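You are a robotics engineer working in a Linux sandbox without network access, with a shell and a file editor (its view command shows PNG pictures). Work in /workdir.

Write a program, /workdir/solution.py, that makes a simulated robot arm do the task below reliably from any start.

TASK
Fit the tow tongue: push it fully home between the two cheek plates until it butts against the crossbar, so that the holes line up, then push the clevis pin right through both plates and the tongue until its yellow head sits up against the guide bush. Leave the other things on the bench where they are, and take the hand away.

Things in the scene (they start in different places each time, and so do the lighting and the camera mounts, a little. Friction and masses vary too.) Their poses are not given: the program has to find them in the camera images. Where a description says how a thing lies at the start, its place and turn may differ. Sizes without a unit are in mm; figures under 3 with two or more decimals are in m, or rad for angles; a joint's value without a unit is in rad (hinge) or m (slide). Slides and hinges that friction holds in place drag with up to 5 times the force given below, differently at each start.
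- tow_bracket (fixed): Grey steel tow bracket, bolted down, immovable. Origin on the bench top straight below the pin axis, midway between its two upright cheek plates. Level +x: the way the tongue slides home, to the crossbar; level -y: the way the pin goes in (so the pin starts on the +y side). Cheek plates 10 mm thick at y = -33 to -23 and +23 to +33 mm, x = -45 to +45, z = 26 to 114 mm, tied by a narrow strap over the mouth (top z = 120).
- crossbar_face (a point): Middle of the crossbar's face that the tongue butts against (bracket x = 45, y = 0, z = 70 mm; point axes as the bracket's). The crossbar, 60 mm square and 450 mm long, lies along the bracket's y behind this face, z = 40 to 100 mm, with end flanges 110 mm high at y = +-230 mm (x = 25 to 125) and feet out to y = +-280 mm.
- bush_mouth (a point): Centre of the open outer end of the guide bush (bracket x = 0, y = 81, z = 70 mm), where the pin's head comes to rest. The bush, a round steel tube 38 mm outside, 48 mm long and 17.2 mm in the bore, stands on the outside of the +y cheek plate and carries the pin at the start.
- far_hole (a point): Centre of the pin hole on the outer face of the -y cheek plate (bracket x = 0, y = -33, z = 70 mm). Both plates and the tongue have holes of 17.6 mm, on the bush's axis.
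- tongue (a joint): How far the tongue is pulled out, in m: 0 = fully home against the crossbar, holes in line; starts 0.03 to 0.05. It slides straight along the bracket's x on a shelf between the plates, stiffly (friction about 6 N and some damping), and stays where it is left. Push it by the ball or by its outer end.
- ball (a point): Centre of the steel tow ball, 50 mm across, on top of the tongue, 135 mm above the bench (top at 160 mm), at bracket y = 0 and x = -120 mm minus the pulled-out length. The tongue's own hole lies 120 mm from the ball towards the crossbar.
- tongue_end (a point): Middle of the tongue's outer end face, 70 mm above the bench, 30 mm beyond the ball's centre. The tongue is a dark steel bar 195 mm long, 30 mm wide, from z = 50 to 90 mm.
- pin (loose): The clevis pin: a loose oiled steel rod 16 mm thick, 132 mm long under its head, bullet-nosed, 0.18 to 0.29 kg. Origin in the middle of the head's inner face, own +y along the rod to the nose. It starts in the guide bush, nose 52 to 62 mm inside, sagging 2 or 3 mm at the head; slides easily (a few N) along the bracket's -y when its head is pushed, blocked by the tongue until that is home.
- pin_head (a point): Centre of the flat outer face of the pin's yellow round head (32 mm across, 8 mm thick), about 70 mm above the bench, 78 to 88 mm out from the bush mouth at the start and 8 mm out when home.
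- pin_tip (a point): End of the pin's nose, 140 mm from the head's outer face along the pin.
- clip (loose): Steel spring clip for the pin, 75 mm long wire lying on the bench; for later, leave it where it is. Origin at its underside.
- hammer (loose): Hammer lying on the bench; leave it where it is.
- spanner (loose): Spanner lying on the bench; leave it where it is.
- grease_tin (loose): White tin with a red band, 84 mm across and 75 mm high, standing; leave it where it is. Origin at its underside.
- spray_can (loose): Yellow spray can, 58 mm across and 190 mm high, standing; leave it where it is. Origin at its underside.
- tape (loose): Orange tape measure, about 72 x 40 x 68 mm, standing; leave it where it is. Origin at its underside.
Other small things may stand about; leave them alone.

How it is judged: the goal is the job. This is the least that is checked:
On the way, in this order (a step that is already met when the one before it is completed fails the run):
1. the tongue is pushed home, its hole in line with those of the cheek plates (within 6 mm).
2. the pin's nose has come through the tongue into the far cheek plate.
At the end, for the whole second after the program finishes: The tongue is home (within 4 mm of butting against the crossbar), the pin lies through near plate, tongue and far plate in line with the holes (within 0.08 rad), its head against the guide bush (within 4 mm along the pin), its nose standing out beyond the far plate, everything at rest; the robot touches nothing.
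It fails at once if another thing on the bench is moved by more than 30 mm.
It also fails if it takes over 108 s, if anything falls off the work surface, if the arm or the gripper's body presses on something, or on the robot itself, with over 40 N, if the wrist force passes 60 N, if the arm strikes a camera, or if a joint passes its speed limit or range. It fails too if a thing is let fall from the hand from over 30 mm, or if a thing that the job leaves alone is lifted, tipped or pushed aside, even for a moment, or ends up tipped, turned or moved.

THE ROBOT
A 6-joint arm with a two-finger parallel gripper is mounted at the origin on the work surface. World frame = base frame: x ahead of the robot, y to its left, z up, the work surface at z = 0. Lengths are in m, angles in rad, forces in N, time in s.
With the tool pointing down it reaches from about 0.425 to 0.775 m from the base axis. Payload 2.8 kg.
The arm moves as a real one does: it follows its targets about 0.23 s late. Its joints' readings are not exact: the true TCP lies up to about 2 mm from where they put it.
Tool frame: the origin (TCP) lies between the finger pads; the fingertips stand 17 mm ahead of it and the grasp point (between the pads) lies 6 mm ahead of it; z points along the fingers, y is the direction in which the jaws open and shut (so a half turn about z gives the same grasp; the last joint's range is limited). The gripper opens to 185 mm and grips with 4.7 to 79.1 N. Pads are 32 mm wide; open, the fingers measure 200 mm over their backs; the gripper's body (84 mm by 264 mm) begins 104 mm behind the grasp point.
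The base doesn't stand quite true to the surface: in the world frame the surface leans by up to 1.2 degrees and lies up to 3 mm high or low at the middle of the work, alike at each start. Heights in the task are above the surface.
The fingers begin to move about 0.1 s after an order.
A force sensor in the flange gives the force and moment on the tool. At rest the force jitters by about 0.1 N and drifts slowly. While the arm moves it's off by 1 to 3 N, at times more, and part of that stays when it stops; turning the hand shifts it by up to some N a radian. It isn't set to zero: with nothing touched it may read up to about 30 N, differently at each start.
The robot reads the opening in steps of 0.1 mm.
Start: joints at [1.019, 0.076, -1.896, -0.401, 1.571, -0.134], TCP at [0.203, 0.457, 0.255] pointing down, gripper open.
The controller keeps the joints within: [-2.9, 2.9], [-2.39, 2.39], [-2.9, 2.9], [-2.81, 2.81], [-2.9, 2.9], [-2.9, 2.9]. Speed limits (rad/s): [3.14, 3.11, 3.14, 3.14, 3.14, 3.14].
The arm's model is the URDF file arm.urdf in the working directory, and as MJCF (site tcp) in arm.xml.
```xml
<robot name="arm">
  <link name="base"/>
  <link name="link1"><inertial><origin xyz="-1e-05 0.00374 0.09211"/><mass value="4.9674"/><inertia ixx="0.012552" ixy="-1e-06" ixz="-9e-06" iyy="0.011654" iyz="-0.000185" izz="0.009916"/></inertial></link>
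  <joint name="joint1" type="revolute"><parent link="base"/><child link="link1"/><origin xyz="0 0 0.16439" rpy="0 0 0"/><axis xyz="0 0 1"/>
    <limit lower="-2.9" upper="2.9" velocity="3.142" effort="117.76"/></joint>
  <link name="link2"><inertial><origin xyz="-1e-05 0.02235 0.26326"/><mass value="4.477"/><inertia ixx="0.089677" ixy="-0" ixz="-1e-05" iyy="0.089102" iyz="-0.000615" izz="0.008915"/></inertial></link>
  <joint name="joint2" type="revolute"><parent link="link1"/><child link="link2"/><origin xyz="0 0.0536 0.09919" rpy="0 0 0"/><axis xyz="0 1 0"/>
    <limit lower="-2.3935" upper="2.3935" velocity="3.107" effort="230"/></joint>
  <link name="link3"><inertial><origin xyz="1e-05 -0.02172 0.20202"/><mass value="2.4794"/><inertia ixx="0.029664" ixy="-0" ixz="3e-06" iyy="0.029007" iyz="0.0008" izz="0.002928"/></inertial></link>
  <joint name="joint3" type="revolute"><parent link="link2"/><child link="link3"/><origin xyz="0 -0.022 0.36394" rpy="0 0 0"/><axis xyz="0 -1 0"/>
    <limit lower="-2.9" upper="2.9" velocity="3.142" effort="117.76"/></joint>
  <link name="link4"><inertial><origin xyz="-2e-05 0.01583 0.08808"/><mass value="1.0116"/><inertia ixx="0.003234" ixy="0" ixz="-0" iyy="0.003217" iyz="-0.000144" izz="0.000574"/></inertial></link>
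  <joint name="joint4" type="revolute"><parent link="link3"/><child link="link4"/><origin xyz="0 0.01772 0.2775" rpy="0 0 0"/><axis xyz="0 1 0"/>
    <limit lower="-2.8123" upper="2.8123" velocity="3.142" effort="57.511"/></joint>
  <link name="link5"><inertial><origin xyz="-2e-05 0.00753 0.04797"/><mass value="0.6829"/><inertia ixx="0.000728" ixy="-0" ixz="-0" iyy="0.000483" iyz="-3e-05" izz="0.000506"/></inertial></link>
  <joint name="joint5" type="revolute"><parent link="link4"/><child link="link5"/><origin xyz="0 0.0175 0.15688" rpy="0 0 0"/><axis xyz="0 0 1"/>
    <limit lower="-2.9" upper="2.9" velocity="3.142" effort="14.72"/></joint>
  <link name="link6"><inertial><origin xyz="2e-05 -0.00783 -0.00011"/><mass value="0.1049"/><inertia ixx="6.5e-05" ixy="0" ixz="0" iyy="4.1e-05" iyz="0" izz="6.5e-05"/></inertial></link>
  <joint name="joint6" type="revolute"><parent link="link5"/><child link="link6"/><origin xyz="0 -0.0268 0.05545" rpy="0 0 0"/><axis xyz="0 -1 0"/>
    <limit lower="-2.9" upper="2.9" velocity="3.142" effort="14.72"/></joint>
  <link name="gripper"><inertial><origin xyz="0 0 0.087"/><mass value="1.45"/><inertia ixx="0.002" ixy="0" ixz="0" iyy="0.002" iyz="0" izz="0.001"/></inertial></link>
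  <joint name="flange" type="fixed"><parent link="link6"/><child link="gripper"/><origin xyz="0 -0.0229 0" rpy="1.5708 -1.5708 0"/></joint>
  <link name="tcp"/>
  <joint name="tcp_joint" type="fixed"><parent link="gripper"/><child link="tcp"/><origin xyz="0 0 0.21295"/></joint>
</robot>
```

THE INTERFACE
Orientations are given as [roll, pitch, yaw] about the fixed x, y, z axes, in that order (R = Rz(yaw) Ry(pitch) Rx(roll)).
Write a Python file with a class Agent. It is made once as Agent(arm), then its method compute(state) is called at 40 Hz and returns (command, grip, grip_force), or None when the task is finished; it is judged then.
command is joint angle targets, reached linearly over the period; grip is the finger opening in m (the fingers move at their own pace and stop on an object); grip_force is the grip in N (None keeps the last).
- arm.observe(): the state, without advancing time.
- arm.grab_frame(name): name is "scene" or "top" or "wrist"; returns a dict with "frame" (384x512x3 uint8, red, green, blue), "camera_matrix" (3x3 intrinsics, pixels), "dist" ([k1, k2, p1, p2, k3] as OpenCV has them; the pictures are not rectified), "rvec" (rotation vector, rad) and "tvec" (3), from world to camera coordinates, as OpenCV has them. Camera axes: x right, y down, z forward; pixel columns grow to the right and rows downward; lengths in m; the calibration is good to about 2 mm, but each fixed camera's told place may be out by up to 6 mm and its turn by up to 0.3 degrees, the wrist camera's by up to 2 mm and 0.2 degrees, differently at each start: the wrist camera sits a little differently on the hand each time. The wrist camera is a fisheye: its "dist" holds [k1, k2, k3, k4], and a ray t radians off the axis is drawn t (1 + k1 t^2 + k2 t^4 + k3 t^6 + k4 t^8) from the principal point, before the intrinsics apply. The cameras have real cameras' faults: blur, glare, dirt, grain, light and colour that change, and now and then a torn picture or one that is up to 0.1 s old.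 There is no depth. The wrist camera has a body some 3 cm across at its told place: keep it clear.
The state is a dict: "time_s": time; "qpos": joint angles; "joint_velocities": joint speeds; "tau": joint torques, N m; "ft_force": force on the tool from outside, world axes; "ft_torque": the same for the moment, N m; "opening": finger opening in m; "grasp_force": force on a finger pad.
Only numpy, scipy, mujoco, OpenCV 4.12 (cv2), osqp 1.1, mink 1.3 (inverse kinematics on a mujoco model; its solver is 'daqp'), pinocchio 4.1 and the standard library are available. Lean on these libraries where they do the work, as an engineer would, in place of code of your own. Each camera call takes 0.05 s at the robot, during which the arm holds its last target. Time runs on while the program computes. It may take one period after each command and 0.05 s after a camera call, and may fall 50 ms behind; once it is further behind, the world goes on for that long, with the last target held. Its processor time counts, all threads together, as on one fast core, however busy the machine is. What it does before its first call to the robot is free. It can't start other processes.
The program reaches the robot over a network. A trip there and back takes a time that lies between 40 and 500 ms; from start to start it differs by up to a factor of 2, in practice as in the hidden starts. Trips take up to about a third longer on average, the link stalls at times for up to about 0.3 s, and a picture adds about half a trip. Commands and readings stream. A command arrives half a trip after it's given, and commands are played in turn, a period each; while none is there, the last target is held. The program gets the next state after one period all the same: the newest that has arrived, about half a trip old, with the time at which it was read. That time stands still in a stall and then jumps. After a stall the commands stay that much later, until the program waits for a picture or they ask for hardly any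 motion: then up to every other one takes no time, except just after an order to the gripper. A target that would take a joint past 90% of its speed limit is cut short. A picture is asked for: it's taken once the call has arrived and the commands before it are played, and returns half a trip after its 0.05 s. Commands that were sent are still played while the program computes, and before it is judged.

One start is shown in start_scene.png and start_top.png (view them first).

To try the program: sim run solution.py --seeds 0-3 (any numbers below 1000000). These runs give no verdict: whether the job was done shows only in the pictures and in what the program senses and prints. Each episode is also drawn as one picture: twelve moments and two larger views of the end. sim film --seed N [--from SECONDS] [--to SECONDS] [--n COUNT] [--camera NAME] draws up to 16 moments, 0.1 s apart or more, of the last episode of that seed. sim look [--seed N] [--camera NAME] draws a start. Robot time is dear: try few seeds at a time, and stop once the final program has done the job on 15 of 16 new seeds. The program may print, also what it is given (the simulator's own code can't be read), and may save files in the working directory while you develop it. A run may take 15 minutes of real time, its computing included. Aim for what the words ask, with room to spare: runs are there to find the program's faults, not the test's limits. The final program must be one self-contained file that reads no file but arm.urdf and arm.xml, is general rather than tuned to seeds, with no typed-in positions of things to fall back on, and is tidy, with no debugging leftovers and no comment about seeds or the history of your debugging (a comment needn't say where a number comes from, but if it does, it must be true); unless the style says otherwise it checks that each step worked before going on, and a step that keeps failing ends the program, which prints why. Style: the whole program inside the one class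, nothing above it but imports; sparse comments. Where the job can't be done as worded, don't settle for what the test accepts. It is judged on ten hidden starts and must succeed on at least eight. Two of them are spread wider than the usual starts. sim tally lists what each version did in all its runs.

View /workdir/start_scene.png

View /workdir/start_top.png

```bash
cd /workdir; ls -la; cat arm.xml; sim --help; nproc
```

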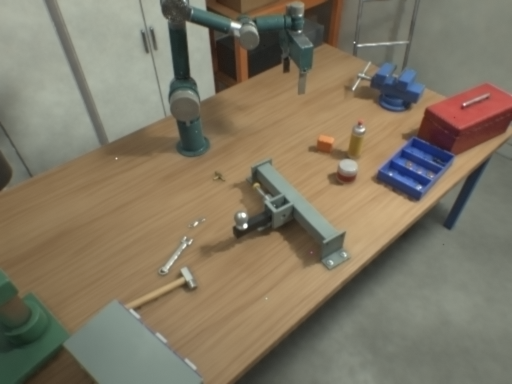

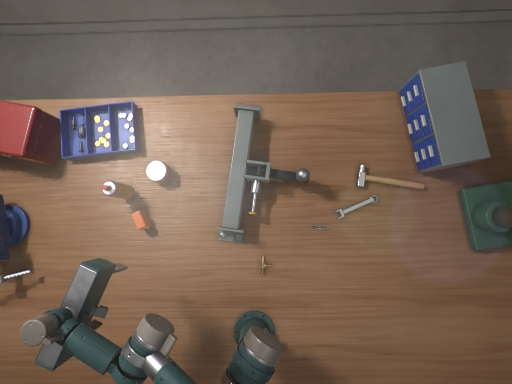

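```text
total 428
drwxr-xr-x  3 agent agent   4096 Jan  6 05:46 .
drwxr-xr-x 23 root  root    4096 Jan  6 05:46 ..
-rw-r--r--  1 agent agent   3038 Jan  1  1970 arm.urdf
-rw-r--r--  1 agent agent   2077 Jan  1  1970 arm.xml
drwxr-xr-x  2 agent agent   4096 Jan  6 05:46 pics
-rw-r--r--  1 agent agent 221768 Jan  1  1970 start_scene.png
-rw-r--r--  1 agent agent 189073 Jan  1  1970 start_top.png
<mujoco model="arm">
  <compiler angle="radian" eulerseq="XYZ"/>
  <worldbody>
    <body name="link1" pos="0 0 0.16439" euler="0 0 0">
      <joint name="joint1" axis="0 0 1" range="-2.9 2.9" armature="2.72"/>
      <inertial pos="-1e-05 0.00374 0.09211" mass="4.9674" fullinertia="0.012552 0.011654 0.009916 -1e-06 -9e-06 -0.000185"/>
      <body name="link2" pos="0 0.0536 0.09919" euler="0 0 0">
        <joint name="joint2" axis="0 1 0" range="-2.3935 2.3935" armature="7.1"/>
        <inertial pos="-1e-05 0.02235 0.26326" mass="4.477" fullinertia="0.089677 0.089102 0.008915 -0 -1e-05 -0.000615"/>
        <body name="link3" pos="0 -0.022 0.36394" euler="0 0 0">
          <joint name="joint3" axis="0 -1 0" range="-2.9 2.9" armature="2.46"/>
          <inertial pos="1e-05 -0.02172 0.20202" mass="2.4794" fullinertia="0.029664 0.029007 0.002928 -0 3e-06 0.0008"/>
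          <body name="link4" pos="0 0.01772 0.2775" euler="0 0 0">
            <joint name="joint4" axis="0 1 0" range="-2.8123 2.8123" armature="0.282"/>
            <inertial pos="-2e-05 0.01583 0.08808" mass="1.0116" fullinertia="0.003234 0.003217 0.000574 0 -0 -0.000144"/>
            <body name="link5" pos="0 0.0175 0.15688" euler="0 0 0">
              <joint name="joint5" axis="0 0 1" range="-2.9 2.9" armature="0.105"/>
              <inertial pos="-2e-05 0.00753 0.04797" mass="0.6829" fullinertia="0.000728 0.000483 0.000506 -0 -0 -3e-05"/>
              <body name="link6" pos="0 -0.0268 0.05545" euler="0 0 0">
                <joint name="joint6" axis="0 -1 0" range="-2.9 2.9" armature="0.0966"/>
                <inertial pos="2e-05 -0.00783 -0.00011" mass="0.1049" fullinertia="6.5e-05 4.1e-05 6.5e-05 0 0 0"/>
                <body name="gripper" pos="0 -0.0229 0" euler="1.5708 -1.5708 0">
                  <inertial pos="0 0 0.087" mass="1.45" diaginertia="0.002 0.002 0.001"/>
                  <site name="tcp" pos="0 0 0.21295"/>
                </body>
              </body>
            </body>
          </body>
        </body>
      </body>
    </body>
  </worldbody>
</mujoco>usage: sim [-h] {run,look,film,tally} ...

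positional arguments:
  {run,look,film,tally}

options:
  -h, --help            show this help message and exit
4
```

```bash
cd /workdir; sim run -h; sim look -h; sim film -h; for s in 0 1 2 3 4 5 6 7; do sim look --seed $s --camera top; done; ls pics; python -c "import matplotlib; print(matplotlib.__version__)"; python -V
```

```text
usage: sim run [-h] [--seeds SEEDS] [--film] program

positional arguments:
  program

options:
  -h, --help     show this help message and exit
  --seeds SEEDS
  --film
usage: sim look [-h] [--seed SEED] [--camera CAMERA]

options:
  -h, --help       show this help message and exit
  --seed SEED
  --camera CAMERA
usage: sim film [-h] [--seed SEED] [--from START] [--to STOP] [--n N]
                [--camera CAMERA]

options:
  -h, --help       show this help message and exit
  --seed SEED
  --from START
  --to STOP
  --n N
  --camera CAMERA
picture: /workdir/pics/look_1.png
picture: /workdir/pics/look_2.png
picture: /workdir/pics/look_3.png
picture: /workdir/pics/look_4.png
picture: /workdir/pics/look_5.png
picture: /workdir/pics/look_6.png
picture: /workdir/pics/look_7.png
picture: /workdir/pics/look_8.png
look_1.png
look_2.png
look_3.png
look_4.png
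look_5.png
look_6.png
look_7.png
look_8.png
Python 3.13.15
Traceback (most recent call last):
  File "<string>", line 1, in <module>
    import matplotlib; print(matplotlib.__version__)
    ^^^^^^^^^^^^^^^^^
ModuleNotFoundError: No module named 'matplotlib'
```

```bash
cd /workdir; python -c "
import cv2,numpy as np
im=[cv2.imread(f'pics/look_{i}.png') for i in range(1,9)]
print(im[0].shape)
cv2.imwrite('m.png',np.vstack([np.hstack(im[i:i+2]) for i in range(0,8,2)]))"; sim look --seed 0 --camera wrist
```

View /workdir/m.png

View /workdir/pics/look_9.png

```text
(384, 512, 3)
picture: /workdir/pics/look_9.png
```

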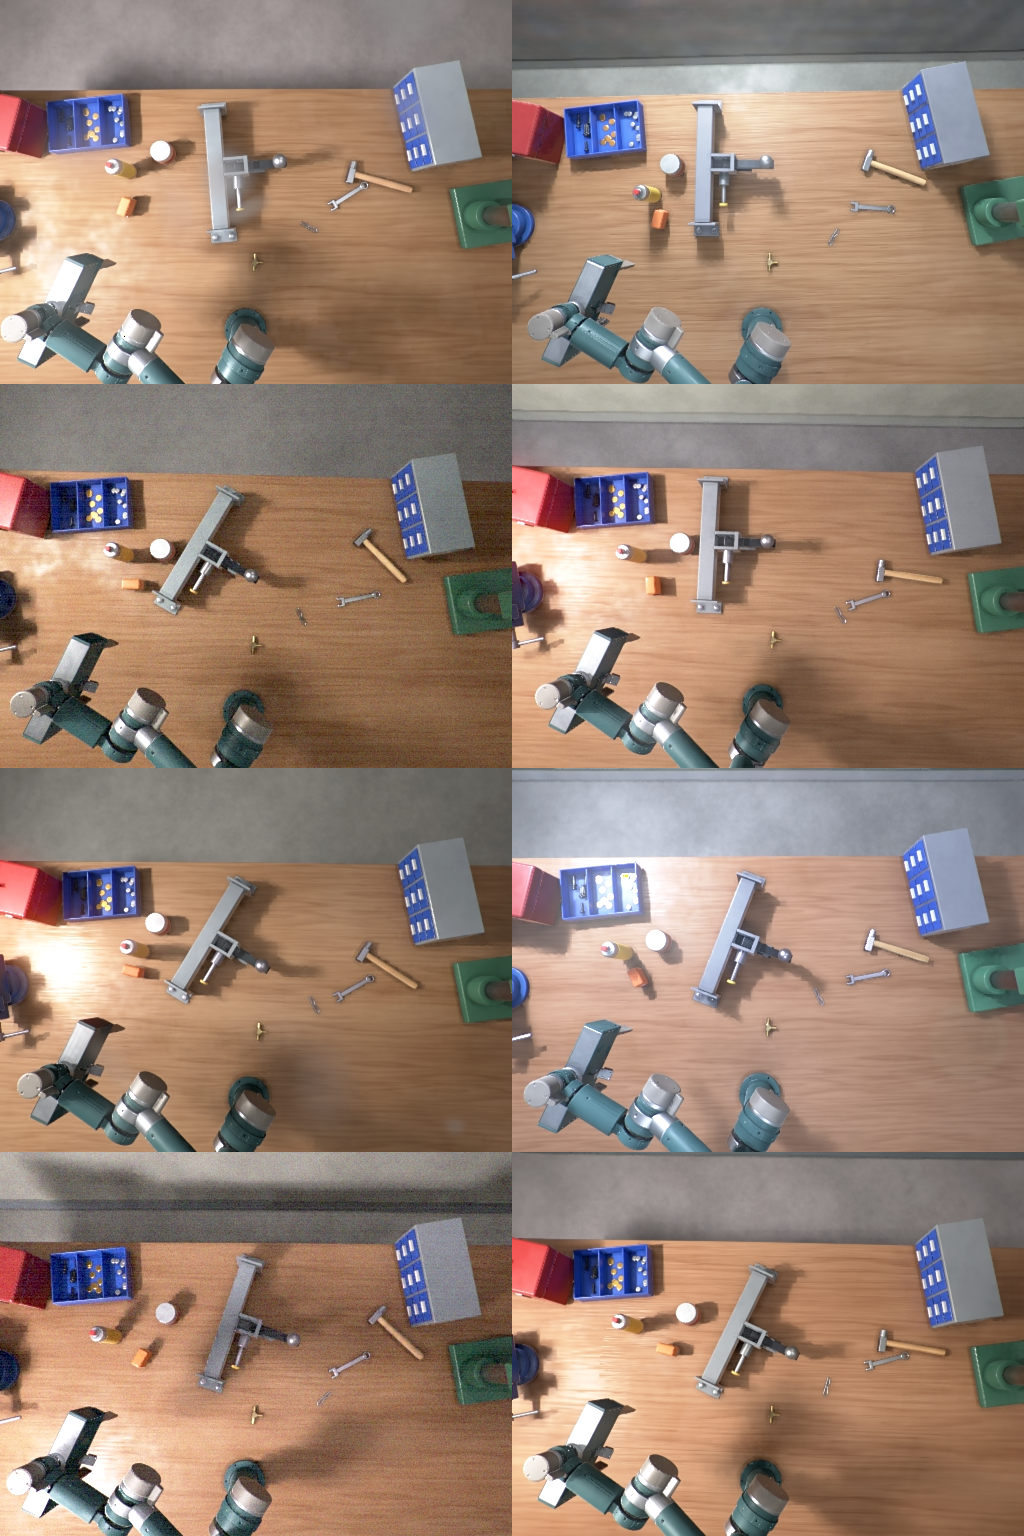

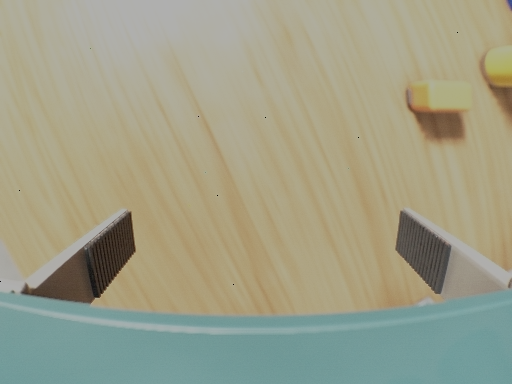

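```bash
cd /workdir; mkdir -p dev; cat > dev/survey.py <<'E'
import numpy as np, mujoco, pickle, time, os
from scipy.spatial.transform import Rotation as Rot
class Agent:
    def __init__(s, arm):
        s.arm=arm; s.m=mujoco.MjModel.from_xml_path('arm.xml'); s.d=mujoco.MjData(s.m); s.g=s.run(); s.grip=0.185; s.log=[]; s.tr=[]
    def fk(s,q):
        s.d.qpos[:]=q; mujoco.mj_kinematics(s.m,s.d); mujoco.mj_comPos(s.m,s.d)
        return s.d.site_xpos[0].copy(), s.d.site_xmat[0].reshape(3,3).copy()
    def ik(s,p,R,q):
        q=q.copy(); J=np.zeros((6,6))
        for i in range(50):
            a,b=s.fk(q); e=np.r_[p-a,Rot.from_matrix(R@b.T).as_rotvec()]
            if abs(e).max()<1e-6: break
            mujoco.mj_jacSite(s.m,s.d,J[:3],J[3:],0); dq=np.linalg.solve(J,e); q+=dq*min(1,.3/abs(dq).max())
        return q
    def compute(s,st):
        s.st=st
        try: next(s.g)
        except StopIteration:
            pickle.dump((s.log,s.tr),open(f'dev/survey_{time.time():.0f}.pk','wb')); return None
        s.tr.append((s.q.copy(),st))
        return s.q,s.grip,40
    def snap(s):
        s.log.append(({n:s.arm.grab_frame(n) for n in('top','scene','wrist')},s.arm.observe()))
    def go(s,p,yaw,T):
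        R=Rot.from_euler('xyz',[np.pi,0,yaw]).as_matrix()
        q0=s.q.copy(); q1=s.ik(np.array(p),R,q0); n=int(T*40)
        print(p,yaw,q1.round(2))
        for i in range(1,n+1):
            u=i/n; s.q=q0+(q1-q0)*u**3*(10-15*u+6*u*u); yield
        for i in range(45): yield
        s.snap()
    def run(s):
        s.q=np.array(s.st['qpos']); s.snap()
        p,R=s.fk(s.q); print(p,Rot.from_matrix(R).as_euler('xyz'))
        f=s.log[0][0]['wrist']; Rc=Rot.from_rotvec(np.ravel(f['rvec'])).as_matrix(); c=-Rc.T@np.ravel(f['tvec'])
        print('cam in tool',R.T@(c-p),(R.T@Rc.T).round(3))
        y0=Rot.from_matrix(R).as_euler('xyz')[2]
        yaw=np.round((y0-1.0)/np.pi)*np.pi
        yield from s.go([.55,0,.30],yaw,2.5)
        s.grip=0
        yield from s.go([.5,0,.24],yaw,1.5)
        yield from s.go([.55,-.05,.24],yaw+np.pi/2,2)
        yield from s.go([.55,.05,.24],yaw-np.pi/2,3)
E
sim run dev/survey.py --seeds 0; ls dev pics
```

```text
seed 0: ran (26.02 s)
  peaks (forces smoothed over 0.04 s; joint_speed as a share of its limit): {'wrist_N': 2.03, 'joint_speed': 0.52}
  printed:
    [0.20262307 0.45661411 0.2547144 ] [-3.14133268e+00  1.90820234e-03  1.15299212e+00]
    cam in tool [ 0.07748687 -0.00743044 -0.19187981] [[-0.001 -0.972 -0.235]
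     [ 1.    -0.001  0.   ]
     [-0.001 -0.235  0.972]]
    [0.55, 0, 0.3] 0.0 [-0.12  0.17 -1.61 -0.22  1.57 -0.12]
    [0.5, 0, 0.24] 0.0 [-0.13  0.1  -1.94 -0.46  1.57 -0.13]
    [0.55, -0.05, 0.24] 1.5707963267948966 [-0.21  0.23 -1.77 -0.43  1.57 -1.78]
    [0.55, 0.05, 0.24] -1.5707963267948966 [-0.03  0.23 -1.77 -0.43  1.57 -4.74]
seed 0 drawn, picture: /workdir/pics/film_1_0.png
1 run
dev:
survey.py
survey_1799214550.pk

pics:
film_1_0.png
look_1.png
look_2.png
look_3.png
look_4.png
look_5.png
look_6.png
look_7.png
look_8.png
look_9.png
```

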